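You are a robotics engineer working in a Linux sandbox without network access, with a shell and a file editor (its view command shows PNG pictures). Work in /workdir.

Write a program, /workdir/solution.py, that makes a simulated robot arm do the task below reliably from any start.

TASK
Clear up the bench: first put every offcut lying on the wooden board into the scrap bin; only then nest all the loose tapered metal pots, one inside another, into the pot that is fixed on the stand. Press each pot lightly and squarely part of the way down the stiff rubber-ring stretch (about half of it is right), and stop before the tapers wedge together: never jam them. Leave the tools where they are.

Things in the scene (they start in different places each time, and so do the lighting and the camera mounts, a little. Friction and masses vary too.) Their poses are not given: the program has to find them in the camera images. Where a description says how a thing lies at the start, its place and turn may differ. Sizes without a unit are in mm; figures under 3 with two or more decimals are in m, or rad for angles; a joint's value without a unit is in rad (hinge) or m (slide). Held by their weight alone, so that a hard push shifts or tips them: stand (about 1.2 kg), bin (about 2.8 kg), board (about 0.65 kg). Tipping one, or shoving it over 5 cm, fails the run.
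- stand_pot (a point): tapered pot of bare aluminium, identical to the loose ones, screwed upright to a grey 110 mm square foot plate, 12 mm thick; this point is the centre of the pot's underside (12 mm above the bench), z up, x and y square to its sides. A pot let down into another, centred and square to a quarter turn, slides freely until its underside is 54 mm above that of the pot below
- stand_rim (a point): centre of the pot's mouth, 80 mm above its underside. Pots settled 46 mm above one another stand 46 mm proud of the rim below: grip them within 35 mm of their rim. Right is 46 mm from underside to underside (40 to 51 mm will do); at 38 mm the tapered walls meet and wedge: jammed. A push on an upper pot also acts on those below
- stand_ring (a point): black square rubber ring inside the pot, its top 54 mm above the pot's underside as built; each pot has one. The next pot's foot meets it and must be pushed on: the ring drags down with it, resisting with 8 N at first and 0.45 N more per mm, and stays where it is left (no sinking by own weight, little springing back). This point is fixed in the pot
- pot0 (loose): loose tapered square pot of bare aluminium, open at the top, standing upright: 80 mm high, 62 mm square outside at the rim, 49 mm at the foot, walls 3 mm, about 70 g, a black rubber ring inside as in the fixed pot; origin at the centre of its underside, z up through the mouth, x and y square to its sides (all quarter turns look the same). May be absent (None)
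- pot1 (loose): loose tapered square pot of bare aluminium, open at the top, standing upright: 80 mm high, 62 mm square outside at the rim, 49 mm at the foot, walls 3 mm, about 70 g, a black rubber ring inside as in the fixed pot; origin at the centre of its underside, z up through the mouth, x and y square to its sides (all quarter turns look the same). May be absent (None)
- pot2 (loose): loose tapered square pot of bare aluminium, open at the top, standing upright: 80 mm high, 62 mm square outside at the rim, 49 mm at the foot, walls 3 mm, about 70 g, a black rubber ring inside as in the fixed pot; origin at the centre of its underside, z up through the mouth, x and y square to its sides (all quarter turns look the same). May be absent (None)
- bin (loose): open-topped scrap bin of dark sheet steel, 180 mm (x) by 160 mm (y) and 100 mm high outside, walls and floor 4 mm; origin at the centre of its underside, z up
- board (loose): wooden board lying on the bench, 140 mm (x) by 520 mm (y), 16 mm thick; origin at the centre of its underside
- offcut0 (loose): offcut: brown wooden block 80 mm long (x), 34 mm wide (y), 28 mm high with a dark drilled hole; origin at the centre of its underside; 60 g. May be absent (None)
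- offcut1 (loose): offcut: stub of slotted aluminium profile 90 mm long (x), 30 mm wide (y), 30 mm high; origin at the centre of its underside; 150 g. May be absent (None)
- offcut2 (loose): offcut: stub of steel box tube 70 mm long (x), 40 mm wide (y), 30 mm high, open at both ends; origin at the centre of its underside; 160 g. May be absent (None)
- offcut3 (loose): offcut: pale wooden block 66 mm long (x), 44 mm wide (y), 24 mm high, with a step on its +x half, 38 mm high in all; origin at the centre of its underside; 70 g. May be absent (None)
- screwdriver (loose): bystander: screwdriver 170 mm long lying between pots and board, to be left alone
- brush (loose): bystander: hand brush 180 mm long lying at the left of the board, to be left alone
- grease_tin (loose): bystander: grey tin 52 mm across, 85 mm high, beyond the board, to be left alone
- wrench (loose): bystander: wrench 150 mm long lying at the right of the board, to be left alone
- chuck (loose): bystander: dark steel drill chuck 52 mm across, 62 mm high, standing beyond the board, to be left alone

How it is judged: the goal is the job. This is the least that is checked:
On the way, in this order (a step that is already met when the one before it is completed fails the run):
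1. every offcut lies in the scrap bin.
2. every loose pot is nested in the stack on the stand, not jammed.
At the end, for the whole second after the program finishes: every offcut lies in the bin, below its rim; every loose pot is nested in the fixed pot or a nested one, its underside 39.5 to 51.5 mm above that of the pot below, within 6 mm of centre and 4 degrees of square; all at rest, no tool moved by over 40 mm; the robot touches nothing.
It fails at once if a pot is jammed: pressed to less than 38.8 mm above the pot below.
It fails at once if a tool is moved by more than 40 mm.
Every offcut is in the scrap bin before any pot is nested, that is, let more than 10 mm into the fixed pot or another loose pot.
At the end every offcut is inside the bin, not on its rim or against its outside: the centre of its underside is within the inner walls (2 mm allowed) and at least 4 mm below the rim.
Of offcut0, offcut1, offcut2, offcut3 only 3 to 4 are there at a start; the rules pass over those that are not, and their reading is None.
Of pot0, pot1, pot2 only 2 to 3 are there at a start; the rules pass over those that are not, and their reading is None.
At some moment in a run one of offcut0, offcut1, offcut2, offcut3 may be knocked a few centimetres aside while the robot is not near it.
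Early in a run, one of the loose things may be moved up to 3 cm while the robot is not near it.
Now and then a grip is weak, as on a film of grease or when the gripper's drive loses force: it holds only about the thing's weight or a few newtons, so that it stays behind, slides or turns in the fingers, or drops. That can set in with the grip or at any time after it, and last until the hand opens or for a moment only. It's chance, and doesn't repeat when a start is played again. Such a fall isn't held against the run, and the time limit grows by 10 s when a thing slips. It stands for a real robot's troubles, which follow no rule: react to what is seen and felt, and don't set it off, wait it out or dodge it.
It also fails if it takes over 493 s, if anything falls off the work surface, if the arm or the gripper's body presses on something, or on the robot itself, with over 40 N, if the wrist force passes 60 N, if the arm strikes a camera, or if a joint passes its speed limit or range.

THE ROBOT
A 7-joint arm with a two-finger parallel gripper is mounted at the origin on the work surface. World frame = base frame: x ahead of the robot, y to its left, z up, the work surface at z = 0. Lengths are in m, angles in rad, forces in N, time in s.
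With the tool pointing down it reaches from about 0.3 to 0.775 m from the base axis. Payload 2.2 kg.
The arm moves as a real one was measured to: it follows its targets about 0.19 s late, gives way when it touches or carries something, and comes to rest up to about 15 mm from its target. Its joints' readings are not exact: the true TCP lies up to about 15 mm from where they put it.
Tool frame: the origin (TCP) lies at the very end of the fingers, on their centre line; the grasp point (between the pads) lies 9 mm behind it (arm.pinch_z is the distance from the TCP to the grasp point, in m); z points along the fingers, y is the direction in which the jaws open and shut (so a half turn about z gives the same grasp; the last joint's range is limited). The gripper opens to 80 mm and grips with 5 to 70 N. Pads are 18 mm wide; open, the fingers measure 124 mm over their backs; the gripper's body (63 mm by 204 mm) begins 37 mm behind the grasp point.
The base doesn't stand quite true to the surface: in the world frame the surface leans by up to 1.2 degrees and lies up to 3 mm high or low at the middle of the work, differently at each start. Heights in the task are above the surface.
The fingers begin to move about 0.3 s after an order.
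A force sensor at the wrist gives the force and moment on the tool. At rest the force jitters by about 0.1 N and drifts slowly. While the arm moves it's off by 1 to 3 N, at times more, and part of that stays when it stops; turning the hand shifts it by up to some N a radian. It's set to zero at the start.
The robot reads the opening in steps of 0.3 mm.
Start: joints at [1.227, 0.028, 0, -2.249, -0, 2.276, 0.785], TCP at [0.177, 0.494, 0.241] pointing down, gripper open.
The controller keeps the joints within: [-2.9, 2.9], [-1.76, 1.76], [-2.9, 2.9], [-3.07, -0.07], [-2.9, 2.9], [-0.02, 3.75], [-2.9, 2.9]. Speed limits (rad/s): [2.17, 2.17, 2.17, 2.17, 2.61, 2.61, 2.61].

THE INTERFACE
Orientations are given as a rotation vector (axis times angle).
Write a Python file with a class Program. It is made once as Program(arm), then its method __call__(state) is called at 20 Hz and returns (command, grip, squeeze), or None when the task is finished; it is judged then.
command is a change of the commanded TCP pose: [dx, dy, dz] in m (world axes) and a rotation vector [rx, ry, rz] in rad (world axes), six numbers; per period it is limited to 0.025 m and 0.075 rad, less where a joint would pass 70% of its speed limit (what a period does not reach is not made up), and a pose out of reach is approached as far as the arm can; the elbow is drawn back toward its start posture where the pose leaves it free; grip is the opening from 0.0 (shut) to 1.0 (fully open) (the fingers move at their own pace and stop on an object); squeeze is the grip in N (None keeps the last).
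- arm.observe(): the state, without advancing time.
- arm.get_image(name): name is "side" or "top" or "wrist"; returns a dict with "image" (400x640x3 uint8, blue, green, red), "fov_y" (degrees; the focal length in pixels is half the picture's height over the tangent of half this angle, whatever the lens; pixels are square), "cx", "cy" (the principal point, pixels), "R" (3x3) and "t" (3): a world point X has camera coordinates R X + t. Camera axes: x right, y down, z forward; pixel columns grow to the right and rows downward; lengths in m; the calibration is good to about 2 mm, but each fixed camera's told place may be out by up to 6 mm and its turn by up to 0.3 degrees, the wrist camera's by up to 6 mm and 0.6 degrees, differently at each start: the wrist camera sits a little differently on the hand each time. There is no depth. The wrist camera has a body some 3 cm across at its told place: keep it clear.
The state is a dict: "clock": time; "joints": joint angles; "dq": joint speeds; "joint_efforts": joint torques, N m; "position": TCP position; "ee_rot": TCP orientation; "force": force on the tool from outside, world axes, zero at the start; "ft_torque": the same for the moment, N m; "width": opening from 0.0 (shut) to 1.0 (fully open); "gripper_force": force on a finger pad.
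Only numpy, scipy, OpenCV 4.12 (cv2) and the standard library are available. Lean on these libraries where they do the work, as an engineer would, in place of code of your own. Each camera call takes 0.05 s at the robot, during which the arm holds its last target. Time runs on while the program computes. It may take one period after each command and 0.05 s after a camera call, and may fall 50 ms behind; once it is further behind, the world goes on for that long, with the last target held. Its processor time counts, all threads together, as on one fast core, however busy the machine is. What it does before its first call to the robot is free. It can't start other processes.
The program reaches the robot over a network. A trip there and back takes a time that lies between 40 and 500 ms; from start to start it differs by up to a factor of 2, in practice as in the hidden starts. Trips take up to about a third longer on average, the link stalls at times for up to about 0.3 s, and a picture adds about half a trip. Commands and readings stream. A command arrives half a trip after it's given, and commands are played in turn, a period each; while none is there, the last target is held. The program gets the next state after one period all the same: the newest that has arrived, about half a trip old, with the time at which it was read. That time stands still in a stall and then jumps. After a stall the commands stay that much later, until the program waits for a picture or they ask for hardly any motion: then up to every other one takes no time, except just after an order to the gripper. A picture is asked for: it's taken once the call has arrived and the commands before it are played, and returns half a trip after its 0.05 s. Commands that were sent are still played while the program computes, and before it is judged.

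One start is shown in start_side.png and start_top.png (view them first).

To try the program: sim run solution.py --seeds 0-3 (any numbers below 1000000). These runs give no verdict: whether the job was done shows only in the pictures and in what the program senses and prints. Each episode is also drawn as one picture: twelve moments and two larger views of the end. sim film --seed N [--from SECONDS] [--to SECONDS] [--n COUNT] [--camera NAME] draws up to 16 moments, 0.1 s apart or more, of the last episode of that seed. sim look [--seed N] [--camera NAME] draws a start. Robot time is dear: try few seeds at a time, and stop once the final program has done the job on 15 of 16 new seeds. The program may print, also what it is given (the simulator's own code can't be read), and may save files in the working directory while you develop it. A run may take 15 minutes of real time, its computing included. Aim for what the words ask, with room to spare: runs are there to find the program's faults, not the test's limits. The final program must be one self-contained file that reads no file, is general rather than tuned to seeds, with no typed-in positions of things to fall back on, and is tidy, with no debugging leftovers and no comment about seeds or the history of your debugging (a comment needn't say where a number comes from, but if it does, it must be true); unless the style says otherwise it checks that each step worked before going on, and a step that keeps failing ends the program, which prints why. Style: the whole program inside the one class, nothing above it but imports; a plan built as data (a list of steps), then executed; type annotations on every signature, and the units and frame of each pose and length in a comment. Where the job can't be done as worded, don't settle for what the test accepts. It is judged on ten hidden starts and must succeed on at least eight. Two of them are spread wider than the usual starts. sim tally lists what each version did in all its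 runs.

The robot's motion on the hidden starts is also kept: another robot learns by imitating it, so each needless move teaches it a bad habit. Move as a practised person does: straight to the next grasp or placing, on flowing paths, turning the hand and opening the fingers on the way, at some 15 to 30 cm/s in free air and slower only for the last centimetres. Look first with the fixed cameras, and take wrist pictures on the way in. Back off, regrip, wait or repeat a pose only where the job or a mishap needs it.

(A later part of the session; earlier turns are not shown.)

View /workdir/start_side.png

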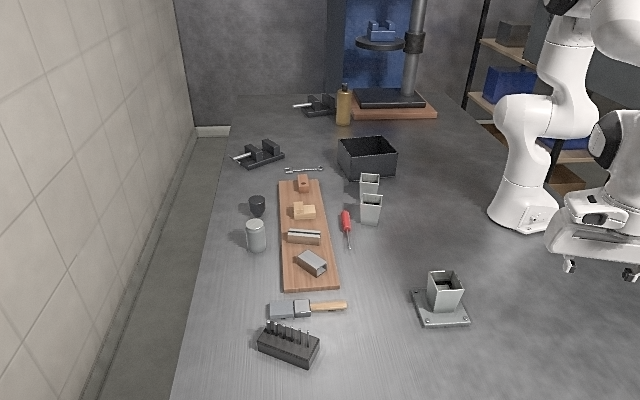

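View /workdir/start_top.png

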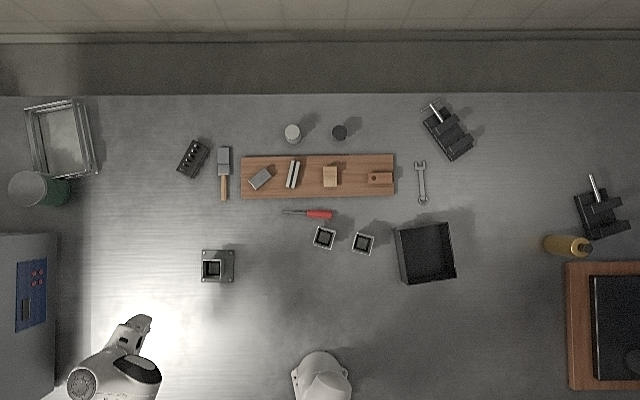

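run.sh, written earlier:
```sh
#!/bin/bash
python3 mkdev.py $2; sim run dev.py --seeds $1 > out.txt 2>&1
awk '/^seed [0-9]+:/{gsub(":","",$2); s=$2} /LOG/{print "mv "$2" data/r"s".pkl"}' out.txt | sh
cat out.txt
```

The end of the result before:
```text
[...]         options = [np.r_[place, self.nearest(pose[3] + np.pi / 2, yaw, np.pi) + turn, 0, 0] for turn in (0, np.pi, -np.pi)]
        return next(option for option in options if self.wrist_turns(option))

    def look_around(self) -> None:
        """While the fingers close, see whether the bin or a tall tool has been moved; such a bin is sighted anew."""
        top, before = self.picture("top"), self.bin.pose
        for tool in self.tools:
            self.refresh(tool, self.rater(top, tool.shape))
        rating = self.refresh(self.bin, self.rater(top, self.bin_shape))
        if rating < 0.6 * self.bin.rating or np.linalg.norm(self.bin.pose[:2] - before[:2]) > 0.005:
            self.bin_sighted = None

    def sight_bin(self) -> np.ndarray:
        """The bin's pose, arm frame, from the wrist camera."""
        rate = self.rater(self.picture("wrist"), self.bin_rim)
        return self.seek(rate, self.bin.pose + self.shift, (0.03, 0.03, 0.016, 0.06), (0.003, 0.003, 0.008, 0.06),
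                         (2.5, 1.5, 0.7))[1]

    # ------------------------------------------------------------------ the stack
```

```bash
cd /workdir; cat -n solution.py | sed -n 1,430p
```

```bash
cd /workdir; cat -n solution.py | sed -n 430,860p
```

```bash
cd /workdir; cat -n solution.py | sed -n 860,1300p; cat ed.py; cat run.sh
```

```text
     1	from __future__ import annotations
     2	
     3	from collections import deque
     4	from dataclasses import dataclass
     5	from typing import Any, Callable, Generator, Iterator
     6	
     7	import cv2
     8	import numpy as np
     9	from scipy.optimize import least_squares
    10	from scipy.spatial.transform import Rotation
    11	
    12	
    13	class Program:
    14	    """Bins the offcuts, then nests the loose pots into the pot on the stand.
    15	
    16	    It surveys the bench, builds a plan (a list of steps) and executes it, checking each step.
    17	
    18	    Lengths are in m, angles in rad, forces in N, times in s. A pose is [x, y, z, yaw, tilt_x, tilt_y]: a yaw
    19	    about z, then a tilt given as a rotation vector about x and y. Poses are in one of three frames:
    20	      world: the base frame as the fixed cameras see it;
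    21	      arm:   the base frame as the joint readings and the wrist camera see it (a centimetre or two from world);
    22	      hand:  at the TCP, x toward the wrist camera, y along the jaws' travel, z up the fingers toward the wrist.
    23	    The pose of the hand is that of the hand frame, in the arm frame unless said otherwise.
    24	    """
    25	
    26	    PERIOD = 0.05          # s between commands
    27	    LAG = 0.19             # s by which the arm follows its target
    28	    CRUISE = 0.28          # m/s in free air
    29	    CREEP = 0.018          # m/s into the stack
    30	    ACCELERATION = 0.9     # m/s^2
    31	    JAWS = 0.08            # m between the pads when fully open
    32	    SQUEEZE = 50.0         # N
    33	    ATTEMPTS = 8           # tries of one step before giving up
    34	    POT_HEIGHT = 0.08      # m, underside to rim
    35	    RING_MEETS = 0.054     # m, rim above the rim below when a pot's foot meets the ring
    36	    SEATED = 0.046         # m, rim above the rim below that the press aims for
    37	    HOLE = 0.022           # m from the drilled block's centre to its hole, along its x
    38	    YIELD = 0.0012         # m/s that a press gives way sideways per N
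    39	    PUSH_LIMIT = 15.0      # N on the wrist at which a press stops in any case
    40	    SENSOR = 0.2           # m from a held pot's foot up to the force sensor
    41	    BUMP = 25.0            # N on the wrist that counts as a collision
    42	    POT_GRIP = 0.023       # m, a held pot's rim above the TCP
    43	    METRIC = np.array([1, 1, 1, 0.19, 0.3, 0.3])   # m of path that a unit of each pose coordinate counts as
    44	
    45	    class Mishap(Exception):
    46	        """A step did not work; the message says why."""
    47	
    48	    @dataclass
    49	    class Shape:
    50	        """Wire model of a thing; lengths in m, in the thing's own frame."""
    51	        size: tuple[float, float, float]   # extent along x, y, z
    52	        turn: float                        # smallest yaw, rad, after which it looks the same
    53	        edges: np.ndarray                  # (n, 2, 3) end points
    54	        sign: np.ndarray                   # (n,) the edge's left side is: 1 brighter, -1 darker, 2 warmer, 0 either
    55	        faces: np.ndarray                  # (n, 2, 3) outward normals of the faces that meet at the edge
    56	
    57	    @dataclass(eq=False)
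    58	    class Thing:
    59	        """Something on the bench."""
    60	        name: str
    61	        shape: Program.Shape
    62	        pose: np.ndarray                   # world frame
    63	        rating: float = 0.0                # how well the top camera showed it, 0 to 1; 0 if the pose is not from there
    64	        astray: bool = False               # it fell or was not found at its pose, and must be searched for
    65	
    66	    @dataclass
    67	    class Step:
    68	        """One entry of the plan."""
    69	        title: str
    70	        action: Callable[..., Iterator[np.ndarray]]
    71	        things: tuple[Program.Thing, ...] = ()
    72	
    73	    class View:
    74	        """One picture, with its camera placed in the frame in which things are sought."""
    75	
    76	        def __init__(self, shot: dict[str, Any], to_camera: np.ndarray) -> None:
    77	            """to_camera: 4x4 transform, m, from that frame to the camera's."""
    78	            image = shot["image"].astype(np.float32)
    79	            focal = image.shape[0] / 2 / np.tan(np.radians(shot["fov_y"]) / 2)
    80	            self.lens = np.array([[focal, 0, shot["cx"]], [0, focal, shot["cy"]], [0, 0, 1]])
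    81	            blue, _, red = cv2.split(image)
    82	            self.tone = cv2.merge([np.log(cv2.cvtColor(image, cv2.COLOR_BGR2GRAY) + 20),
    83	                                   2 * (red - blue) / (red + blue + 40)])       # brightness, warmth
    84	            self.slopes: dict[float, np.ndarray] = {}
    85	            self.unhidden: np.ndarray | None = None                      # 0 where the picture tells nothing, else 1
    86	            self.place(to_camera)
    87	
    88	        def place(self, to_camera: np.ndarray) -> None:
    89	            """Express the camera in another frame; to_camera as above."""
    90	            self.to_camera = to_camera
    91	            self.matrix = self.lens @ to_camera[:3]
    92	            self.eye = np.linalg.inv(to_camera)[:3, 3]
    93	
    94	        def project(self, points: np.ndarray) -> np.ndarray:
    95	            """Pixels (..., 2) of points (..., 3), m, in the view's frame."""
    96	            matrix = self.matrix.astype(points.dtype)
    97	            image = matrix[:, :3] @ points.reshape(-1, 3).T + matrix[:, 3:]
    98	            return (image[:2] / np.maximum(image[2], 1e-3)).T.reshape(*points.shape[:-1], 2)
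    99	
   100	        def slope(self, blur: float) -> np.ndarray:
   101	            """Gradients of the tone at a blur in pixels, scaled to read as the height of a step."""
   102	            if blur not in self.slopes:
   103	                soft = cv2.GaussianBlur(self.tone, (0, 0), blur)
   104	                scale = 2.5 * np.hypot(blur, 0.9) / 8
   105	                self.slopes[blur] = cv2.merge([cv2.Sobel(soft, -1, 1, 0, scale=scale),
   106	                                               cv2.Sobel(soft, -1, 0, 1, scale=scale)])
   107	            return self.slopes[blur]
   108	
   109	        @staticmethod
   110	        def sample(layer: np.ndarray, pixels: np.ndarray) -> np.ndarray:
   111	            """Values (n, ..., channels) of a layer at pixels (n, ..., 2); zero outside the picture."""
   112	            grid = np.ascontiguousarray(pixels.reshape(len(pixels), -1, 2), np.float32)
   113	            parts = [cv2.remap(layer, grid[i:i + 30000], None, cv2.INTER_LINEAR) for i in range(0, len(grid), 30000)]
   114	            return np.concatenate(parts).reshape(*pixels.shape[:-1], -1)
   115	
   116	    # ------------------------------------------------------------------ the plan and its execution
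   117	
   118	    def __init__(self, arm: Any) -> None:
   119	        cv2.setNumThreads(1)
   120	        self.arm = arm
   121	        self.build_shapes()
   122	        self.state: dict[str, Any] = arm.observe()
   123	        self.aim = np.r_[0, 0, 0, self.easy_yaw(self.state["position"]) - self.state["joints"][6], 0, 0]
   124	        self.aim = self.hand()                     # hand pose that is wanted now
   125	        self.trim = np.zeros(6)                    # added to the aim to cancel the arm's sag and sticking
   126	        self.sent = deque([(-np.inf, self.aim.copy())], maxlen=60)      # (time, hand pose) of the latest commands
   127	        self.forces = deque([np.zeros(3)], maxlen=8)                    # latest wrist forces, world axes
   128	        self.rise = 0.0                            # m that the next journey must go straight up at first
   129	        self.carried: Program.Thing | None = None  # what the fingers hold
   130	        self.landing = np.zeros(2)                 # where it would come down if it fell now: x, y, world frame
   131	        self.grip = np.eye(4)                      # the hand in the frame of a toppled pot that it holds, m
   132	        self.load: np.ndarray | None = None        # box around what is carried: half x, half y, underside z; hand frame
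   133	        self.opening = self.JAWS                   # m between the pads that is ordered
   134	        self.trip = 0.7                            # s there and back over the network
   135	        self.mount = np.eye(4)                     # hand frame to wrist camera, m
   136	        self.remount = np.eye(4)                   # wrist camera as told to wrist camera as calibrated, m
   137	        self.shift = np.zeros(6)                   # arm frame minus world frame at the latest sighting
   138	        self.board: Program.Thing                  # these four are set by the survey
   139	        self.bin: Program.Thing
   140	        self.stack: Program.Thing                  # the topmost pot on the stand
   141	        self.first_top: Program.View               # what lay around the board and the pots at the start
   142	        self.tools: list[Program.Thing] = []
   143	        self.offcuts: list[Program.Thing] = []     # not yet in the bin
   144	        self.pots: list[Program.Thing] = []        # not yet nested
   145	        self.binned: list[Program.Thing] = []
   146	        self.bin_sighted: np.ndarray | None = None  # pose of the bin, arm frame
   147	        self.seat: np.ndarray | None = None        # pose of the stack's mouth, arm frame, once sighted
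   148	        self.nudge = np.zeros(6)                   # added to that pose as sighted; learnt when a foot catches
   149	        self.approaches = 0                        # times the pot has been brought to the stack with its present grip
   150	        self.in_stack: Program.Thing | None = None  # a pot that stands in the stack but is not pressed home
   151	        self.plan = [self.Step("survey the bench", self.survey)]
   152	        self.commands = self.execute()
   153	
   154	    def __call__(self, state: dict[str, Any]) -> tuple[np.ndarray, float, float] | None:
   155	        self.state = state
   156	        self.forces.append(np.array(state["force"]))
   157	        command = next(self.commands, None)
   158	        return None if command is None else (command, self.opening / self.JAWS, self.SQUEEZE)
   159	
   160	    def execute(self) -> Iterator[np.ndarray]:
   161	        """Run the plan, trying each step again after a mishap; a step may put new steps into the plan."""
   162	        while self.plan:
   163	            step = self.plan.pop(0)
   164	            for attempt in range(self.ATTEMPTS):
   165	                try:
   166	                    if attempt:
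   167	                        yield from self.settle()
   168	                    yield from step.action(*step.things)
   169	                    print(f"{self.state['clock']:5.1f} s  done: {step.title}")
   170	                    break
   171	                except self.Mishap as mishap:
   172	                    reason = str(mishap)
   173	                    print(f"{self.state['clock']:5.1f} s  {step.title}: {reason}")
   174	            else:
   175	                print(f"Giving up: '{step.title}' failed {self.ATTEMPTS} times, last because {reason}.")
   176	                return
   177	
   178	    def offcut_steps(self) -> list[Program.Step]:
   179	        """Steps that clear the known offcuts, starting with the one nearest to the hand."""
   180	        order = sorted(self.offcuts, key=lambda thing: np.linalg.norm(thing.pose[:2] - self.aim[:2]))
   181	        return ([self.Step(f"bin the {thing.name}", self.bin_offcut, (thing,)) for thing in order]
   182	                + [self.Step("check that the board is clear", self.check_board)])
   183	
   184	    def pot_steps(self) -> list[Program.Step]:
   185	        """Steps that nest the known pots; those near the stand go first, while the stack is low."""
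   186	        order = sorted(self.pots, key=lambda thing: np.linalg.norm(thing.pose[:2] - self.stack.pose[:2]))
   187	        return ([self.Step(f"nest {thing.name}", self.nest_pot, (thing,)) for thing in order]
   188	                + [self.Step("withdraw", self.withdraw)])
   189	
   190	    # ------------------------------------------------------------------ steps
   191	
   192	    def survey(self) -> Iterator[np.ndarray]:
   193	        """Find everything with the fixed cameras, calibrate the wrist camera, and plan the offcuts."""
   194	        top, side = self.picture("top"), self.picture("side")
   195	        self.board = self.find_board(top)
   196	        self.bin = self.find_bin(top, side)
   197	        self.tools = self.find_tools(top, side)
   198	        self.stack, self.pots = self.find_pots(top, side)
   199	        self.offcuts = self.find_offcuts(top, side, list(self.offcut_shapes))
   200	        top.unhidden = 1 - self.silhouettes(top, [self.board, *self.pots], 0.015)
   201	        self.first_top = top
   202	        self.calibrate_wrist()
   203	        print(f"Found {len(self.pots)} loose pots and the {', '.join(thing.name for thing in self.offcuts)}.")
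   204	        self.plan = self.offcut_steps()
   205	        yield from ()
   206	
   207	    def bin_offcut(self, offcut: Program.Thing) -> Iterator[np.ndarray]:
   208	        """Pick an offcut and let it go low inside the bin."""
   209	        if offcut.astray:
   210	            yield from self.search(offcut)
   211	        if not self.over(self.bin, offcut.pose, -0.01):
   212	            if self.carried is None:
   213	                opening = min(offcut.shape.size[1] + 0.03, self.JAWS)
   214	                yield from self.fetch(offcut, opening, self.offcut_grasps, lambda yaw: self.drop_pose(yaw)[3])
   215	                self.look_around()
   216	            self.load = np.array([0.048, 0.024, -0.03])                  # room for it to tip in the fingers
   217	            if self.bin_sighted is None:
   218	                above = self.drop_pose(self.aim[3])
   219	                above[:3] = self.bin.pose[:3] + self.shift[:3] + [0, 0, 0.19]
   220	                yield from self.travel(above)
   221	                self.bin_sighted = self.sight_bin()
   222	            yield from self.travel(self.drop_pose(self.aim[3]), slow=0.015)
   223	            self.let_go(self.state["width"] * self.JAWS + 0.008, 0.02)
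   224	            yield from self.hold(0.3 if len(self.offcuts) > 1 else 0.05)  # the last one's wait is the board's check
   225	        self.offcuts.remove(offcut)
   226	        self.binned.append(offcut)
   227	
   228	    def check_board(self) -> Iterator[np.ndarray]:
   229	        """Make sure that no offcut is left on the board, see whether a pot has been moved, and plan what is next."""
   230	        top = self.picture("top")
   231	        done = [offcut.name for offcut in self.binned]
   232	        self.offcuts = self.find_offcuts(top, None, [name for name in self.offcut_shapes if name not in done])
   233	        for thing in [self.stack, *self.pots]:
   234	            self.refresh(thing, self.rater(top, self.pot_from_top))
   235	        self.plan = self.offcut_steps() if self.offcuts else self.pot_steps()
   236	        yield from ()
   237	
   238	    def nest_pot(self, pot: Program.Thing) -> Iterator[np.ndarray]:
   239	        """Pick a pot, let it down into the stack and press it half-way down the ring."""
   240	        if pot.astray:
   241	            yield from self.search(pot)
   242	        if pot.shape is self.toppled_pot:
   243	            yield from self.stand_up(pot)
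   244	        if self.carried is None:
   245	            yield from self.fetch(pot, self.JAWS, self.pot_grasps, lambda yaw: self.seat_yaw(pot, yaw))
   246	            yield from self.hold(0.45)
   247	            self.load, self.rise = np.array([0.033, 0.033, self.POT_GRIP - self.POT_HEIGHT]), 0.01
   248	            self.approaches = 0
   249	        if pot is self.in_stack:
   250	            yield from self.hold(0.3)                                    # the closing fingers draw the hand over the pot
   251	            held = self.sight_held(self.picture("wrist"), self.pot_top, self.gripped_pose())
   252	        else:
   253	            held = yield from self.bring_over_stack(pot)
   254	            yield from self.line_up(held)
   255	        yield from self.press(held)
   256	        mouth = yield from self.release_pot(held)
   257	        pot.pose, self.in_stack = np.r_[mouth[:4], 0, 0] - self.shift, pot
   258	        proud = mouth[2] - self.seat[2]
   259	        if proud > self.SEATED + 0.003:
   260	            raise self.Mishap(f"it still stands {proud * 1000:.1f} mm proud")
   261	        print(f"{pot.name} stands {proud * 1000:.1f} mm above the pot below.")
   262	        self.pots.remove(pot)
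   263	        self.seat, self.stack.pose, self.in_stack = mouth, pot.pose, None
   264	
   265	    def withdraw(self) -> Iterator[np.ndarray]:
   266	        """Lift the hand clear of the stack."""
   267	        yield from self.follow(self.raised(self.aim, 0.08))
   268	        yield from self.hold(0.2)
   269	
   270	    # ------------------------------------------------------------------ grasping
   271	
   272	    def offcut_grasps(self, offcut: Program.Thing) -> list[tuple[float, np.ndarray]]:
   273	        """(penalty, hand pose in the offcut's frame): across its middle, or shifted, higher or leaning to keep clear."""
   274	        height = offcut.shape.size[2]
   275	        return [(25 * abs(x) + 60 * extra + 6 * abs(roll) + 3 * abs(pitch),
   276	                 np.array([x, 0, 0.009 + extra + 0.025 * abs(roll), yaw, roll, pitch]))
   277	                for yaw in (0, np.pi) for x in (0, -0.014, 0.014) for extra in (0, min(height - 0.021, 0.007))
   278	                for roll, pitch in ((0, 0), (0.12, 0), (-0.12, 0), (0.24, 0), (-0.24, 0), (0, 0.3), (0, -0.3))]
   279	
   280	    def pot_grasps(self, pot: Program.Thing) -> list[tuple[float, np.ndarray]]:
   281	        """(penalty, hand pose in the pot's frame): across two opposite walls, a little below the rim."""
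   282	        return [(100 * higher, np.array([0, 0, higher - self.POT_GRIP, quarter * np.pi / 2, 0, 0]))
   283	                for quarter in range(1 if pot is self.in_stack else 4) for higher in (0, 0.005)]
   284	
   285	    @staticmethod
   286	    def toppled_grasps(pot: Program.Thing) -> list[tuple[float, np.ndarray]]:
   287	        """(penalty, hand pose in the toppled pot's frame): across its side walls, best leaning toward its mouth."""
   288	        return [(3 * (0.45 - lean), np.array([0.014, 0, 0.04, yaw, 0, lean]))
   289	                for yaw in (0, np.pi) for lean in (0, 0.25, 0.45)]
   290	
   291	    @staticmethod
   292	    def easy_yaw(place: np.ndarray) -> float:
   293	        """Yaw, rad, of the hand over a place (x, y in m, either frame) with the last joint at the middle of its range."""
   294	        return float(np.pi / 4 + np.arctan2(place[1], place[0]))
   295	
   296	    def wrist_turns(self, pose: np.ndarray) -> bool:
   297	        """Whether the last joint, with some range in hand, allows a hand pose's yaw."""
   298	        return abs(self.easy_yaw(pose) - pose[3]) < 2.65 - 0.5 * np.linalg.norm(pose[4:])
   299	
   300	    def best_pose(self, options: list[tuple[float, np.ndarray]], thing: Program.Thing, opening: float) -> np.ndarray:
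   301	        """Of (cost, hand pose in the world frame) pairs for handling a thing with the fingers `opening`, m, apart:
   302	        the cheapest pose that keeps clear of the neighbours and does not lean out of reach."""
   303	        costs = np.array([cost + 100 * (not self.wrist_turns(pose)) for cost, pose in options])
   304	        poses = np.array([pose for _, pose in options])
   305	        room = self.clearance(poses, self.obstacles(thing), opening)
   306	        wrists = np.array([self.put(pose, np.array([0, 0, 0.33])) for pose in poses]) - [0, 0, 0.33]   # from the shoulder
   307	        strain = np.maximum(np.abs(np.linalg.norm(wrists, axis=1) - 0.55) - 0.2, 0)
   308	        return poses[np.argmin(costs + 250 * np.maximum(0.012 - room, 0) + 60 * strain)]
   309	
   310	    def choose_grasp(self, thing: Program.Thing, opening: float, grasps: Callable[[Program.Thing], list],
   311	                     next_yaw: Callable[[float], float]) -> np.ndarray:
   312	        """The best grasp (hand pose, world frame), counting the turning to it and on to `next_yaw`, rad."""
   313	        options = []
   314	        for penalty, grasp in grasps(thing):
   315	            pose = self.pose_of(self.frame(thing.pose) @ self.frame(grasp), self.easy_yaw(thing.pose))
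   316	            options.append((penalty + 0.4 * (abs(pose[3] - self.aim[3]) + abs(next_yaw(pose[3]) - pose[3])), pose))
   317	        return self.best_pose(options, thing, opening)
   318	
   319	    def fetch(self, thing: Program.Thing, opening: float, grasps: Callable[[Program.Thing], list],
   320	              next_yaw: Callable[[float], float]) -> Iterator[np.ndarray]:
   321	        """Go over a thing with the fingers `opening`, m, apart, sight it, come down, and order the grip."""
   322	        hover = self.choose_grasp(thing, opening, grasps, next_yaw) + self.shift
   323	        hover[2] = thing.pose[2] + self.shift[2] + thing.shape.size[2] + (0.05 if thing.shape is self.pot else 0.07)
   324	        hover[4:] *= thing.shape is not self.toppled_pot                 # leaning, the camera would look past it
   325	        yield from self.travel(hover, slow=0.006, opening=opening)
   326	        top = self.sight(thing)[2] + thing.shape.size[2]
   327	        grasp = self.choose_grasp(thing, opening, grasps, next_yaw) + self.shift
   328	        above = self.raised(grasp, top + 0.035 - grasp[2])
   329	        if np.linalg.norm((above - self.aim)[[0, 1, 3]] * self.METRIC[[0, 1, 3]]) > 0.05:    # it has been moved
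   330	            yield from self.travel(above)
   331	        yield from self.follow(self.rounded([self.aim, above, grasp], 0.04), slow=top + 0.012 - grasp[2])
   332	        self.opening, self.carried, self.landing = 0.0, thing, thing.pose[:2]
   333	        yield self.command(0.0)
   334	
   335	    def let_go(self, opening: float, rise: float) -> None:
   336	        """Order the fingers to open to `opening`, m; the hand is then to leave straight up for `rise`, m."""
   337	        self.opening, self.rise, self.load, self.carried = min(opening, self.JAWS), rise, None, None
   338	
   339	    # ------------------------------------------------------------------ when something is dropped
   340	
   341	    def watch_grip(self) -> None:
   342	        """Raise a mishap when the fingers have closed on nothing, noting where the thing should be looked for."""
   343	        thing = self.carried
   344	        if thing is None:
   345	            return
   346	        if self.state["width"] * self.JAWS > thing.shape.size[1] - 0.012:
   347	            if self.state["gripper_force"] > 0.2:
   348	                self.landing = self.in_flight(0.2, 0)[-1, :2] - self.shift[:2]
   349	            return
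   350	        thing.rating = 0.0
   351	        if np.linalg.norm(self.landing - thing.pose[:2]) > 0.035:
   352	            thing.pose, thing.astray = np.r_[self.landing, thing.pose[2:]], True
   353	        self.let_go(thing.shape.size[1] + 0.015, 0.0)
   354	        raise self.Mishap("it slipped out of the fingers")
   355	
   356	    def search(self, thing: Program.Thing) -> Iterator[np.ndarray]:
   357	        """Look from above for a thing that is astray, at its likeliest place and then around that."""
   358	        is_pot, self.in_stack = thing in self.pots, None
   359	        for offset in ((0, 0), (0, 0.17), (0, -0.17), (-0.17, 0), (0.17, 0)):                 # m, world frame
   360	            centre = thing.pose[:2] + offset
   361	            yaw = np.clip(self.aim[3], self.easy_yaw(centre) - 2.2, self.easy_yaw(centre) + 2.2)
   362	            centre *= np.clip(np.linalg.norm(centre), 0.4, 0.7) / np.linalg.norm(centre)
   363	            place = centre + 0.06 * np.array([np.cos(yaw), np.sin(yaw)])                      # the camera looks back
   364	            height = max(0.3, self.stack.pose[2] + 0.17)
   365	            yield from self.travel(np.r_[place, height, yaw, 0, 0] + self.shift, opening=self.JAWS)
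   366	            view = self.picture("wrist")
   367	            if (is_pot and self.spot_on_stack(thing, view)) or self.spot(thing, view, centre):
   368	                thing.astray, thing.rating = False, 0.0
   369	                return
   370	            if not is_pot and self.over(self.bin, thing.pose, 0.01):
   371	                break
   372	        if is_pot or not self.over(self.bin, thing.pose, 0.1):
   373	            raise self.Mishap("it is not to be found")
   374	        thing.pose, thing.astray = self.bin.pose.copy(), False           # it is nowhere around the bin, so it fell in
   375	
   376	    def spot_on_stack(self, pot: Program.Thing, view: Program.View) -> bool:
   377	        """Whether a wrist picture shows the pot upright in or on the stack; if so, its pose is noted."""
   378	        mouth = self.stack.pose + self.shift
   379	        rating, pose = self.sight_mouth(view, self.raised(mouth, 0.066), (0.009, 0.009, 0.012, 0.16))
   380	        if rating < 0.45 or pose[2] < mouth[2] + 0.04:
   381	            return False
   382	        pot.pose, pot.shape = np.r_[pose[:4], 0, 0] - self.shift, self.pot
   383	        self.in_stack = pot if self.seat is not None and pose[2] < mouth[2] + 0.063 else None
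   384	        return True
   385	
   386	    def silhouettes(self, view: Program.View, things: list[Program.Thing], margin: float) -> np.ndarray:
   387	        """Mask of a picture: 1 where it shows one of the things, widened by a margin, m."""
   388	        mask = np.zeros(view.tone.shape[:2], np.float32)
   389	        for thing in things:
   390	            x, y, z = thing.shape.size
   391	            top = self.put(thing.pose, self.loop(x / 2 + margin, y / 2 + margin, z))
   392	            corners = view.project(np.r_[top, top * [1, 1, 0]] + self.shift[:3])
   393	            cv2.fillConvexPoly(mask, cv2.convexHull(np.clip(corners, -9999, 9999).astype(np.int32)), 1.0)
   394	        return mask
   395	
   396	    def spot(self, thing: Program.Thing, view: Program.View, centre: np.ndarray) -> bool:
   397	        """Whether a wrist picture shows a thing lying near `centre` (x, y in m, world frame), in any of the ways it
   398	        can lie; if so, these are noted. Other known things, and what lay there from the start, are passed over."""
   399	        taken = self.silhouettes(view, self.standing(thing), 0.0)
   400	        for side in (0.055, -0.055):                                     # the fingers
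   401	            corners = view.project(self.put(self.aim, np.r_[self.loop(0.012, 0.02, 0), self.loop(0.012, 0.02, 0.04)] + [0, side, 0]))
   402	            cv2.fillConvexPoly(taken, cv2.convexHull(corners.astype(np.int32)), 1.0)
   403	        places = np.pad(self.bench(0.005), ((0, 0), (0, 1)))
   404	        places = places[np.abs(places[:, :2] - centre).max(1) < 0.17]
   405	        places[:, 2] = self.board_shape.size[2] * self.over(self.board, places, 0.0)
   406	        found = []
   407	        for shape in self.ways_to_lie["pot" if thing in self.pots else thing.name]:
   408	            origins = places + self.shift[:3] + [0, 0, self.POT_HEIGHT * (shape is self.pot)]
   409	            origins = origins[view.sample(taken, view.project(origins + [0, 0, shape.size[2]]))[:, 0] < 0.5]
   410	            poses = self.spread(origins, origins[:, 2:], shape.turn, 0.2)
   411	            rate, before = self.thing_rater(view, thing.name, shape), self.thing_rater(self.first_top, thing.name, shape)
   412	            for rating, pose in self.peaks(rate, poses, (0.005, 0.005, 0.008, 0.2), (2.5, 1.5, 1.0, 0.7), 4, 0.04):
   413	                pose = pose - self.shift
   414	                old = self.seek(before, pose, (0.012, 0.012, 0, 0), (0.004, 0.004, 0, 0.1), (1.0, 0.7))[0] > 0.8 * rating
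   415	                if rating > 0.41 and not old:
   416	                    found.append((rating + 0.05 * (shape is thing.shape), pose, shape))
   417	        if found:
   418	            _, thing.pose, thing.shape = max(found, key=lambda entry: entry[0])
   419	        return bool(found)
   420	
   421	    def stand_up(self, pot: Program.Thing) -> Iterator[np.ndarray]:
   422	        """Grip a toppled pot, swing it upright, or so nearly that it falls upright, and set it on the cleared board."""
   423	        if self.carried is None:
   424	            yield from self.fetch(pot, self.JAWS, self.toppled_grasps, lambda yaw: yaw)
   425	            self.grip = np.linalg.inv(self.frame(pot.pose + self.shift)) @ self.frame(self.aim)
   426	            yield from self.hold(0.45)
   427	        swing = min(1.47, 1.12 + np.arcsin(self.grip[0, 2]))             # rad; the hand is not to lean more than this
   428	        on_foot = self.frame(np.array([0.0245, 0, 0.005 - self.POT_HEIGHT, 0, 0, -swing]))    # foot's edge, upright pot's frame
   429	        self.load, self.rise = np.array([0.06, 0.033, -0.06]), 0.03
   430	        yield from self.set_down(pot, on_foot @ self.frame(np.array([0.0393, 0, 0, 0, 0, 0])) @ self.grip)
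```

```text
   430	        yield from self.set_down(pot, on_foot @ self.frame(np.array([0.0393, 0, 0, 0, 0, 0])) @ self.grip)
   431	
   432	    def set_down(self, pot: Program.Thing, grip: np.ndarray) -> Iterator[np.ndarray]:
   433	        """Set the held pot on the cleared board; grip: 4x4 transform, m, of the hand in the standing pot's frame."""
   434	        mouths = self.lattice(self.raised(np.zeros(6), self.board_shape.size[2] + self.POT_HEIGHT),
   435	                              (0, 0.18, 0, np.pi), (0, 0.06, 0, np.pi / 6))
   436	        frames = [self.frame(self.board.pose) @ self.frame(mouth) @ grip for mouth in mouths]
   437	        hands = [self.pose_of(frame, self.easy_yaw(frame[:2, 3])) for frame in frames]
   438	        costs = 3 * np.linalg.norm((np.array(hands) - self.aim) * self.METRIC, axis=1)
   439	        hand = self.best_pose(list(zip(costs, hands)), pot, self.JAWS)
   440	        yield from self.travel(hand + self.shift, slow=0.025)
   441	        self.let_go(self.JAWS, 0.06)
   442	        pot.pose, pot.shape, pot.rating = self.pose_of(self.frame(hand) @ np.linalg.inv(grip), 0.0), self.pot, 0.0
   443	        yield from self.settle()
   444	
   445	    # ------------------------------------------------------------------ the bin
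   446	
   447	    def drop_pose(self, yaw: float) -> np.ndarray:
   448	        """Hand pose for letting go: lengthwise along the bin's y, in two rows by turns, turned least from `yaw`."""
   449	        pose = self.bin.pose + self.shift if self.bin_sighted is None else self.bin_sighted
   450	        place = self.put(pose, np.array([0.024 * (-1) ** len(self.binned), 0, 0.068]))
   451	        options = [np.r_[place, self.nearest(pose[3] + np.pi / 2, yaw, np.pi) + turn, 0, 0] for turn in (0, np.pi, -np.pi)]
   452	        return next(option for option in options if self.wrist_turns(option))
   453	
   454	    def look_around(self) -> None:
   455	        """While the fingers close, see whether the bin or a tall tool has been moved; such a bin is sighted anew."""
   456	        top, before = self.picture("top"), self.bin.pose
   457	        for tool in self.tools:
   458	            self.refresh(tool, self.rater(top, tool.shape))
   459	        rating = self.refresh(self.bin, self.rater(top, self.bin_shape))
   460	        if rating < 0.6 * self.bin.rating or np.linalg.norm(self.bin.pose[:2] - before[:2]) > 0.005:
   461	            self.bin_sighted = None
   462	
   463	    def sight_bin(self) -> np.ndarray:
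   464	        """The bin's pose, arm frame, from the wrist camera."""
   465	        rate = self.rater(self.picture("wrist"), self.bin_rim)
   466	        return self.seek(rate, self.bin.pose + self.shift, (0.03, 0.03, 0.016, 0.06), (0.003, 0.003, 0.008, 0.06),
   467	                         (2.5, 1.5, 0.7))[1]
   468	
   469	    # ------------------------------------------------------------------ the stack
   470	
   471	    def seat_yaw(self, pot: Program.Thing, yaw: float) -> float:
   472	        """Yaw, rad, of the hand at the stack, coming from `yaw`: square to it, and the same for every pot."""
   473	        if self.seat is not None:
   474	            return float(self.seat[3])
   475	        heading = np.arctan2(*(self.stack.pose[:2] - pot.pose[:2])[::-1])
   476	        square = self.nearest(self.stack.pose[3], yaw, np.pi / 2)
   477	        options = [square + quarters * np.pi / 2 for quarters in range(-3, 4)]
   478	        return min((option for option in options if self.wrist_turns(np.r_[self.stack.pose[:3], option])),
   479	                   key=lambda option: 0.6 * abs(option - yaw) - np.cos(option - heading))
   480	
   481	    def hand_over(self, seat: np.ndarray, held: np.ndarray, proud: float) -> np.ndarray:
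   482	        """Hand pose that puts the held pot (hand frame) squarely `proud`, m, above the mouth `seat` (arm frame)."""
   483	        lift = self.frame(self.raised(np.zeros(6), proud))
   484	        pose = self.pose_of(self.frame(seat) @ lift @ np.linalg.inv(self.frame(held)), seat[3])
   485	        return pose - 0.13 * max(self.RING_MEETS - proud, 0) * self.outward(pose)      # under load the arm bends outward
   486	
   487	    def in_seat(self, hand: np.ndarray, held: np.ndarray, depth: float = 0.0) -> np.ndarray:
   488	        """For a hand pose: the point `depth`, m, below the held pot's mouth, m, in the frame of the stack's mouth."""
   489	        return (np.linalg.inv(self.frame(self.seat)) @ self.frame(hand) @ self.frame(held) @ [0, 0, -depth, 1])[:3]
   490	
   491	    def bring_over_stack(self, pot: Program.Thing) -> Generator[np.ndarray, None, np.ndarray]:
   492	        """Carry the pot to just short of the stack, where one picture shows both; the less surely the stack's mouth is
   493	        known, the more of it must show. Notes the mouth's pose and returns the pot's, hand frame."""
   494	        guess, short, gap = self.seat, 0.02, 0.018                       # arm frame, m, m
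   495	        if self.seat is None:
   496	            guess = np.r_[self.stack.pose[:3] + self.shift[:3], self.seat_yaw(pot, self.aim[3]), 0, 0]
   497	            short, gap = 0.048 if self.approaches else 0.036, 0.03
   498	        self.approaches += 1
   499	        look = self.hand_over(guess, self.raised(np.zeros(6), self.POT_GRIP), self.POT_HEIGHT + gap)
   500	        look[:2] -= short * np.array([np.cos(guess[3]), np.sin(guess[3])])
   501	        yield from self.travel(look, slow=0.012)
   502	        view = self.picture("wrist")
   503	        to_camera = view.to_camera
   504	        held = self.sight_held(view, self.pot, self.gripped_pose())
   505	        if self.approaches > 2 or abs(held[0]) > 0.012 or not 0.012 < held[2] < 0.039 or abs(held[5]) > 0.13:
   506	            yield from self.set_down(pot, self.frame(self.raised(-self.gripped_pose(), 0.003)))
   507	            raise self.Mishap("it sat badly in the fingers")
   508	        silhouette = cv2.convexHull(view.project(self.put(held, self.pot_corners)).astype(np.int32))
   509	        view.unhidden = cv2.erode(cv2.fillConvexPoly(view.unhidden, silhouette, 0.0), np.ones((7, 7)))
   510	        view.place(to_camera)
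   511	        self.seat = (self.find_seat(view, guess) if self.seat is None else self.refine_seat(view)) + self.nudge
   512	        return held
   513	
   514	    def find_seat(self, view: Program.View, guess: np.ndarray) -> np.ndarray:
   515	        """Pose of the stack's mouth from a wrist picture, close to a guess or else farther off; arm frame."""
   516	        for reach in ((0.021, 0.021, 0.012, 0.08), (0.045, 0.045, 0.006, 0.4)):
   517	            rating, seat = self.sight_mouth(view, guess, reach)
   518	            if rating > 0.46:
   519	                self.stack.pose = np.r_[seat[:4], 0, 0] - self.shift
   520	                if np.linalg.norm((seat - guess)[:2]) > 0.025:
   521	                    raise self.Mishap("the stack has been moved")
   522	                return seat
   523	        raise self.Mishap("the stack is not to be seen")
   524	
   525	    def refine_seat(self, view: Program.View) -> np.ndarray:
   526	        """Pose of the stack's mouth, arm frame, drawn sideways toward where a wrist picture shows its front part."""
   527	        rate = self.rater(view, self.mouth_and_ring)
   528	        rating, pose = self.seek(rate, self.seat, (0.004, 0.004), (0.001, 0.001), (1.5, 1.0, 0.7))
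   529	        pose = self.polish(view, self.mouth_and_ring, pose, (0.003, 0.003, 0.0003, 0.01, 0.001, 0.001))
   530	        return self.seat + 0.8 * (rating > 0.42) * np.r_[(pose - self.seat)[:2], 0, 0, 0, 0]
   531	
   532	    def line_up(self, held: np.ndarray) -> Iterator[np.ndarray]:
   533	        """Bring the foot of the held pot (hand frame) to just above the stack's mouth, and dip it in as soon as
   534	        it is centred and, at its present drift, will still be so when the arm answers."""
   535	        gate = self.hand_over(self.seat, held, self.POT_HEIGHT + 0.005)
   536	        yield from self.follow(self.rounded([self.aim, self.raised(gate, 0.012), gate], 0.02), slow=0.008)
   537	        feet: deque[np.ndarray] = deque(maxlen=6)                        # m, frame of the stack's mouth
   538	        tare = np.mean(self.forces, 0)[2]
   539	        for _ in range(round(8 / self.PERIOD)):
   540	            feet.append(self.in_seat(self.hand(), held, self.POT_HEIGHT))
   541	            ahead = feet[-1] + (feet[-1] - feet[0]) * (self.trip + self.LAG) / (5 * self.PERIOD)
   542	            if len(feet) == 6 and feet[0][2] < 0.01 and np.abs([feet[-1][:2], ahead[:2]]).max() < 0.002:
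   543	                # On starting down, the arm swings in a little, and trim that only fought sticking joints takes effect.
   544	                outward = self.outward(gate)
   545	                self.trim = self.trim + np.clip(0.0025 - 0.6 * self.trim @ outward, -0.002, 0.005) * outward
   546	                yield from self.follow(self.hand_over(self.seat, held, self.POT_HEIGHT - 0.002), arrive=self.CREEP)
   547	                return
   548	            low, high = feet[-1][2] < 0.003, feet[-1][2] > 0.008 and self.forces[-1][2] < tare + 1.5
   549	            yield self.command(0.7 * np.array([1, 1, low or high, 1, 1, 1]))
   550	        self.seat = None
   551	        raise self.Mishap("the arm does not settle over the stack")
   552	
   553	    def press(self, held: np.ndarray) -> Iterator[np.ndarray]:
   554	        """Push the held pot (hand frame) down the stack until it is seated, giving way to sideways forces. Then
   555	        ease off, as the arm would spring forward on letting go. Feeling the ring corrects the height of the mouth."""
   556	        tare, free_trim, felt = np.mean(self.forces, 0), self.trim, self.in_stack is not None
   557	        ordered = self.in_seat(self.aim, held)[2]                        # this and `proud`: m above the stack's mouth
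   558	        free_moment, grip = np.array(self.state["ft_torque"]), self.gripped_pose()[2]
   559	        while True:
   560	            proud = self.in_seat(self.hand(), held)[2]
   561	            force = np.mean(list(self.forces)[-3:], 0) - tare
   562	            slipped = self.gripped_pose()[2] > grip + 0.0025
   563	            if force[2] > 4 and not (felt or slipped) and -0.006 < proud - self.RING_MEETS < 0.005:
   564	                error, proud, felt = proud - self.RING_MEETS, self.RING_MEETS, True
   565	                self.seat, ordered = self.raised(self.seat, error), ordered - error
   566	            goal = max(self.SEATED, self.gripped_pose()[2] + 0.003)      # the fingertips must clear the rim below
   567	            caught = force[2] > 3 and proud > self.RING_MEETS + 0.008
   568	            if caught or proud < goal + 0.0055 * (self.trip - 0.2) or force[2] > self.PUSH_LIMIT or ordered < 0:
   569	                break
   570	            if ordered > self.RING_MEETS - 0.016:
   571	                ordered -= self.PERIOD * self.CREEP * (1.0 if proud > self.POT_HEIGHT - 0.005 else 1.4)
   572	            else:
   573	                ordered -= self.PERIOD * np.clip(2.5 * (proud - goal - 0.001), 0.005, 0.012)
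   574	            self.aim = self.hand_over(self.seat, held, ordered)
   575	            free = np.linalg.norm(force) < 2
   576	            if free:
   577	                free_trim = self.trim
   578	            else:
   579	                self.trim = self.trim + self.PERIOD * self.YIELD * np.r_[force[:2], 0, 0, 0, 0]
   580	            yield self.command(0.7 * np.array([free, free, 0, 1, 1, 1]))
   581	        loaded_trim = self.trim
   582	        for share in np.arange(1, 7) / 6:
   583	            self.aim = self.hand_over(self.seat, held, ordered + share * (proud - 0.002 - ordered))
   584	            self.trim = loaded_trim + share * (free_trim - loaded_trim)
   585	            yield self.command(0.0)
   586	        if caught:                                                       # the moment tells on which side
   587	            force, moment = self.forces[-1] - tare, self.state["ft_torque"] - free_moment
   588	            side = (np.array([-moment[1], moment[0]]) - self.SENSOR * force[:2]) / max(force[2], 3)    # m, world axes
   589	            self.nudge[:2] -= 0.0015 * side / max(np.linalg.norm(side), 0.024)
   590	        if caught or not (felt or slipped):
   591	            yield from self.follow(self.hand_over(self.seat, held, self.POT_HEIGHT + 0.015))
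   592	            self.seat, self.in_stack = None, None
   593	            raise self.Mishap("its foot caught on the way in" if caught else "the ring was not felt")
   594	
   595	    def release_pot(self, held: np.ndarray) -> Generator[np.ndarray, None, np.ndarray]:
   596	        """Let go of the pot, last seen at `held` (hand frame); returns the pose of its mouth, arm frame."""
   597	        guess = np.r_[held[:2], self.gripped_pose()[2], held[3:]]
   598	        self.let_go(self.JAWS, guess[2] + 0.008)
   599	        yield self.command(0.0)
   600	        view = self.picture("wrist")                                     # taken before the fingers begin to open
   601	        hand = np.linalg.inv(view.to_camera) @ self.mount
   602	        mouth = self.pose_of(hand @ self.frame(self.sight_held(view, self.pot_top, guess)), self.seat[3])
   603	        yield from self.hold(0.3 - self.trip)
   604	        return np.r_[mouth[:4], self.seat[4:]]
   605	
   606	    # ------------------------------------------------------------------ the wrist camera
   607	
   608	    def calibrate_wrist(self) -> None:
   609	        """Find where the wrist camera really sits on the hand from how it sees the open fingertips."""
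   610	        self.remount = np.eye(4)
   611	        view = self.picture("wrist")
   612	        told = view.to_camera @ self.frame(self.hand())
   613	        view.place(told)
   614	        rating, pose = self.seek(self.rater(view, self.fingers), np.zeros(6), (0.007, 0.007, 0.008), (0.001, 0.001, 0.002),
   615	                                 (2.0, 1.3, 0.7))
   616	        pose = self.polish(view, self.fingers, pose, (0.003, 0.003, 0.003, 0.004, 0.002, 1e-4))
   617	        self.mount = told @ self.frame(pose) if rating > 0.4 else told
   618	        self.remount = self.mount @ np.linalg.inv(told)
   619	
   620	    def sight_mouth(self, view: Program.View, guess: np.ndarray, reach: tuple[float, ...]) -> tuple[float, np.ndarray]:
   621	        """Rating and pose, arm frame, of a pot's mouth within reach (x, y, z in m, yaw in rad) of a guess."""
   622	        rate = self.rater(view, self.mouth_and_ring)
   623	        pose = self.seek(rate, guess, reach, (0.003, 0.003, 0.006, 0.08), (2.5, 1.5, 1.0, 0.7))[1]
   624	        pose = self.polish(view, self.mouth, pose, (0.01, 0.01, 0.01, 0.1, 0.008, 0.008))
   625	        return float(rate(pose[None], 0.7)[0]), pose
   626	
   627	    def sight(self, thing: Program.Thing) -> np.ndarray:
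   628	        """Find a pot or an offcut below the hand, close to its known pose or else farther off and turned.
< truncated lines 200-213 >
...642	        rating, pose = max(fits, key=lambda fit: fit[0])
   643	        if rating < 0.34:
   644	            thing.astray = True
   645	            raise self.Mishap("it is not where it was")
   646	        if thing.rating > 0 and np.linalg.norm((pose - guess)[:2]) < 0.025:
   647	            limit = 0.008 if self.shift.any() else 0.02
   648	            self.shift[:3] += np.clip((pose - guess)[:3], -limit, limit)
   649	        thing.pose = np.r_[pose[:4], 0, 0] - self.shift
   650	        return pose
   651	
   652	    def gripped_pose(self) -> np.ndarray:
   653	        """Rough pose, hand frame, of the held pot: by its taper, the fingers' opening tells how deep it sits."""
   654	        give = 0.0011 * min(self.state["gripper_force"] / self.SQUEEZE, 1)        # m by which the squeeze narrows it
   655	        depth = 0.023 + (0.061 - give - self.state["width"] * self.JAWS) * 80 / 13
   656	        return self.raised(np.zeros(6), float(np.clip(depth, 0.008, 0.045)))
   657	
   658	    def sight_held(self, view: Program.View, shape: Program.Shape, guess: np.ndarray) -> np.ndarray:
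   659	        """Pose, hand frame, of the pot between the fingers, fitted by those edges that `shape` has.
   660	        The view is left in the hand frame."""
   661	        view.place(self.mount)
   662	        view.unhidden = np.ones(view.tone.shape[:2], np.float32)
   663	        aside, tilt = (0.0, 0.12) if shape is self.pot else (0.003, 0.0)   # m, rad: the stack holds it level, not centred
   664	        pose = self.seek(self.rater(view, shape), guess, (0.012, aside, 0.008, 0, 0, tilt),
   665	                         (0.001, 0.001, 0.002, 0, 0, tilt / 3), (2.5, 1.5, 0.7))[1]
   666	        return self.polish(view, shape, pose, (0.01, 0.003, 0.01, 0.02, 0.02, 0.005 + tilt / 3))
   667	
   668	    # ------------------------------------------------------------------ moving
   669	
   670	    def hand(self) -> np.ndarray:
   671	        """The hand's pose, arm frame, as last read; its yaw is counted in the same turn as the aim's."""
   672	        transform = np.eye(4)
   673	        transform[:3, :3] = Rotation.from_rotvec(self.state["ee_rot"]).as_matrix() * [1, -1, -1]
   674	        transform[:3, 3] = self.state["position"]
   675	        return self.pose_of(transform, self.aim[3])
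   676	
   677	    def in_flight(self, early: float, late: float) -> np.ndarray:
   678	        """The commanded poses (n, 6), oldest first, that the last reading may be answering, give or take some s."""
   679	        due = self.state["clock"] - self.trip - self.LAG - 1.5 * self.PERIOD
   680	        times = np.array([time for time, _ in self.sent])
   681	        first, last = np.maximum(np.searchsorted(times, [due - late, due + early], "right") - 1, 0)
   682	        return np.array([pose for _, pose in self.sent])[first:last + 1]
   683	
   684	    def command(self, adapt: float | np.ndarray = 1.0) -> np.ndarray:
   685	        """The command that takes the target to the aim. The trim learns, per coordinate as far as `adapt` says,
   686	        by how much the arm has been missing its target beyond what its lateness explains."""
   687	        self.watch_grip()
   688	        targets, hand = self.in_flight(0.12, 0.2), self.hand()
   689	        slack = np.array([0.0003] * 3 + [0.003] * 3)
   690	        wanted = 0.85 * self.trim
   691	        if np.linalg.norm((targets[-1] - targets[0]) * self.METRIC) < 0.028:   # at speed, the joints' lags blur the miss
   692	            wanted = np.clip(wanted, targets.min(0) - hand - slack, targets.max(0) - hand + slack)
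   693	        limit = np.array([0.025] * 3 + [0.12] * 3)
   694	        self.trim = np.clip(self.trim + 0.25 * adapt * (wanted - self.trim), -limit, limit)
   695	        (time, last), target = self.sent[-1], self.aim + self.trim
   696	        self.sent.append((max(time + self.PERIOD, self.state["clock"]), target))
   697	        turn = self.frame(target)[:3, :3] @ self.frame(last)[:3, :3].T
   698	        return np.r_[target[:3] - last[:3], Rotation.from_matrix(turn).as_rotvec()]
   699	
   700	    def hold(self, seconds: float) -> Iterator[np.ndarray]:
   701	        """Stay put."""
   702	        for _ in range(round(seconds / self.PERIOD)):
   703	            yield self.command(0.0)
   704	
   705	    def settle(self) -> Iterator[np.ndarray]:
   706	        """Let the arm and whatever fell come to rest. If the arm was kept from its target, go on from where it is."""
   707	        yield from self.hold(self.trip + 2 * self.LAG)
   708	        if np.abs((self.hand() - self.sent[-1][1]) * self.METRIC).max() > 0.015 and np.linalg.norm(self.forces[-1]) < 6:
   709	            self.aim, self.trim = self.hand(), np.zeros(6)
   710	            self.sent = deque([(-np.inf, self.aim.copy())], maxlen=60)
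   711	
   712	    def standing(self, skip: Program.Thing | None) -> list[Program.Thing]:
   713	        """The things, but for one, that stand on the bench and the board and are high enough to be in the way."""
   714	        return [thing for thing in [self.bin, self.stack, *self.tools, *self.pots, *self.offcuts] if thing is not skip]
   715	
   716	    def obstacles(self, skip: Program.Thing | None) -> np.ndarray:
   717	        """Points (n, 3), m, world frame, around the tops of those things."""
   718	        points = []
   719	        for thing in self.standing(skip):
   720	            x, y, z = thing.shape.size
   721	            corners = self.loop(x / 2, y / 2, z)
   722	            rim = np.linspace(corners, np.roll(corners, -1, 0), int(max(x, y) / 0.012), endpoint=False)
   723	            points.append(self.put(thing.pose, thing.shape.edges[:, 0] if thing in self.tools else rim.reshape(-1, 3)))
   724	        return np.concatenate(points)
   725	
   726	    def clearance(self, poses: np.ndarray, points: np.ndarray, opening: float) -> np.ndarray:
   727	        """Least distance, m, from the hand and its load at each of the poses (n, 6) to the points, in one frame."""
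   728	        frames = np.array([self.frame(pose) for pose in poses])
   729	        x, y, z = np.moveaxis((points - frames[:, None, :3, 3]) @ frames[:, :3, :3], -1, 0)
   730	        parts = [(np.abs(x) - 0.011, np.abs(np.abs(y) - opening / 2 - 0.01) - 0.01, -z),    # fingers
   731	                 (np.abs(x) - 0.0315, np.abs(y) - 0.102, 0.046 - z),                        # gripper body
   732	                 (np.abs(x - 0.06) - 0.035, np.abs(y + 0.014) - 0.025, 0.07 - z),           # wrist camera
   733	                 (np.abs(x) - 0.06, np.abs(y) - 0.06, 0.11 - z),                            # wrist
   734	                 (np.abs(x) - 0.12, np.abs(y) - 0.12, 0.22 - z)]                            # forearm
   735	        if self.load is not None:
   736	            parts.append((np.abs(x) - self.load[0], np.abs(y) - self.load[1], self.load[2] - z))
   737	        gaps = np.array(parts)
   738	        return (np.linalg.norm(np.maximum(gaps, 0), axis=1) + np.minimum(gaps.max(1), 0)).min((0, 2))
   739	
   740	    @staticmethod
   741	    def rounded(corners: list[np.ndarray], radius: float) -> np.ndarray:
   742	        """Poses (n, 6) along a polyline of poses whose corners are rounded over up to `radius`, m."""
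   743	        path, u = [corners[0][None]], np.linspace(0, 1, 25)[:, None]
   744	        for i in range(1, len(corners) - 1):
   745	            ends = []
   746	            for j in (i - 1, i + 1):
   747	                share = 0.85 if j in (0, len(corners) - 1) else 0.5
   748	                leg = corners[j] - corners[i]
   749	                ends.append(corners[i] + leg * min(share, radius / (np.linalg.norm(leg[:3]) + 1e-9)))
   750	            path.append((1 - u) ** 2 * ends[0] + 2 * u * (1 - u) * corners[i] + u ** 2 * ends[1])
   751	        return np.concatenate(path + [corners[-1][None]])
   752	
   753	    @classmethod
   754	    def resample(cls, path: np.ndarray, spacing: float) -> tuple[np.ndarray, float]:
   755	        """Evenly spaced poses along a path, and their spacing, m."""
   756	        along = np.r_[0, np.cumsum(np.linalg.norm(np.diff(path, axis=0) * cls.METRIC, axis=1) + 1e-9)]
   757	        even = np.linspace(0, along[-1], int(along[-1] / spacing) + 3)
   758	        return np.column_stack([np.interp(even, along, column) for column in path.T]), even[1]
   759	
   760	    def travel(self, goal: np.ndarray, slow: float = 0.0, opening: float | None = None) -> Iterator[np.ndarray]:
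   761	        """Move the hand to a pose on the lowest, roundest arch that keeps clear; set the `opening`, m, on the way."""
   762	        points = self.obstacles(self.carried) + self.shift[:3]
   763	        start, upward, self.rise = self.raised(self.aim, self.rise), 0.015 * (self.rise > 0), 0.0
   764	        width = self.opening if self.carried is None else self.carried.shape.size[1]
   765	        floor = 0.06 - (0.0 if self.load is None else self.load[2])
   766	        best = np.inf, np.array([goal])
   767	        for level in max(floor, min(start[2], goal[2])) + 0.015 * np.arange(16):
   768	            corners = [self.raised(start, max(level - start[2], upward)), self.raised(goal, max(level - goal[2], 0.02))]
   769	            for radius in (0.2, 0.08, 0.03):
   770	                arch = self.rounded([start, *corners, goal], radius)
   771	                path, spacing = self.resample(arch, 0.015)
   772	                room = self.clearance(path, points, width)
   773	                needed = np.minimum(0.022, np.minimum(*(room[end] - 0.003 + 0.6 * np.linalg.norm(path[:, :2] - path[end, :2], axis=1)
   774	                                                        for end in (0, -1))))
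   775	                cost = spacing * len(path) + 0.003 / radius + 30 * np.maximum(needed - room, 0).max()
   776	                if cost < best[0]:
   777	                    best = cost, arch
   778	                if (room >= needed).all():
   779	                    break
   780	            if radius == 0.2 and (room >= needed).all():
   781	                break
   782	        for move in self.follow(best[1], slow):
   783	            if opening is not None and np.linalg.norm(self.aim[:3] - start[:3]) > 0.06:
   784	                self.opening = opening
   785	            yield move
   786	        self.opening = self.opening if opening is None else opening
   787	
   788	    def follow(self, poses: np.ndarray, slow: float = 0.0, arrive: float = 0.0) -> Iterator[np.ndarray]:
   789	        """Move the hand along poses (n, 6), creeping over the last `slow`, m, and ending at speed `arrive`, m/s."""
   790	        path, spacing = self.resample(np.vstack([self.aim, poses]), 0.002)
   791	        along = spacing * np.arange(len(path))
   792	        bend = np.linalg.norm(np.gradient(np.gradient(path[:, :3], axis=0), axis=0), axis=1) / spacing ** 2
   793	        stretch = np.sqrt(np.clip((0.8 - np.linalg.norm(path[:, :2], axis=1)) / 0.14, 0.15, 1))   # the elbow races near full reach
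   794	        limit = np.minimum(self.CRUISE * stretch, np.sqrt(1.5 * self.ACCELERATION / (bend + 1e-6)))
   795	        limit[along > along[-1] - slow] = np.minimum(limit[along > along[-1] - slow], 0.06)
   796	        limit[[0, -1]] = 0, arrive
   797	        speed = np.sqrt((limit ** 2 + 2 * self.ACCELERATION * np.abs(along[:, None] - along)).min(1))
   798	        times = np.r_[0, np.cumsum(2 * spacing / (speed[1:] + speed[:-1]))]
   799	        for time in np.linspace(0, times[-1], int(times[-1] / self.PERIOD) + 2)[1:]:
   800	            self.aim = np.array([np.interp(time, times, column) for column in path.T])
   801	            yield self.command()
   802	            if np.linalg.norm(self.forces[-1]) > self.BUMP:
   803	                for _, target in list(self.sent)[:-25:-1]:               # back the way it came
   804	                    self.aim = target - self.trim
   805	                    yield self.command(0.0)
   806	                raise self.Mishap("the hand ran into something")
   807	
   808	    # ------------------------------------------------------------------ geometry
   809	
   810	    @staticmethod
   811	    def frame(pose: np.ndarray) -> np.ndarray:
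   812	        """4x4 transform, m, of a pose."""
   813	        out = np.eye(4)
   814	        out[:3, :3] = cv2.Rodrigues(np.array([pose[4], pose[5], 0.0]))[0] @ cv2.Rodrigues(np.array([0.0, 0.0, pose[3]]))[0]
   815	        out[:3, 3] = pose[:3]
   816	        return out
   817	
   818	    @classmethod
   819	    def pose_of(cls, transform: np.ndarray, near: float) -> np.ndarray:
   820	        """Pose of a 4x4 transform, m, with its yaw within half a turn of `near`, rad."""
   821	        up = transform[:3, 2]
   822	        tilt = np.array([-up[1], up[0], 0.0]) / np.sinc(np.arccos(np.clip(up[2], -1, 1)) / np.pi)
   823	        level = cv2.Rodrigues(-tilt)[0] @ transform[:3, 0]
   824	        return np.r_[transform[:3, 3], cls.nearest(np.arctan2(level[1], level[0]), near, 2 * np.pi), tilt[:2]]
   825	
   826	    @staticmethod
   827	    def nearest(angle: float, near: float, turn: float) -> float:
   828	        """The angle, give or take multiples of `turn`, that is closest to `near`; all in rad."""
   829	        return angle + turn * round((near - angle) / turn)
   830	
   831	    @classmethod
   832	    def put(cls, pose: np.ndarray, points: np.ndarray) -> np.ndarray:
   833	        """Points (..., 3), m, of a thing's own frame in the frame in which its pose is given."""
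   834	        transform = cls.frame(pose)
   835	        return points @ transform[:3, :3].T + transform[:3, 3]
   836	
   837	    @staticmethod
   838	    def raised(pose: np.ndarray, height: float) -> np.ndarray:
   839	        """The same pose, higher by `height`, m."""
   840	        return pose + [0, 0, height, 0, 0, 0]
   841	
   842	    @staticmethod
   843	    def outward(pose: np.ndarray) -> np.ndarray:
   844	        """The change of a pose that takes it 1 m level and straight away from the robot's base."""
   845	        return np.r_[pose[:2] / np.linalg.norm(pose[:2]), 0, 0, 0, 0]
   846	
   847	    @staticmethod
   848	    def loop(half_x: float, half_y: float, z: float, x: float = 0.0) -> np.ndarray:
   849	        """Corners, m, counter-clockwise, of a level rectangle centred at (x, 0, z)."""
   850	        return np.array([[x + half_x, -half_y, z], [x + half_x, half_y, z],
   851	                         [x - half_x, half_y, z], [x - half_x, -half_y, z]])
   852	
   853	    @staticmethod
   854	    def outline(corners: np.ndarray, sign: int = 0) -> list[tuple]:
   855	        """Edges of a level polygon, m, that is seen from above."""
   856	        up = np.array([0.0, 0.0, 1.0])
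   857	        return [(a, b, sign, up, up) for a, b in zip(corners, np.roll(corners, -1, 0))]
   858	
   859	    @staticmethod
   860	    def walls(top: np.ndarray, foot: np.ndarray) -> list[tuple]:
```

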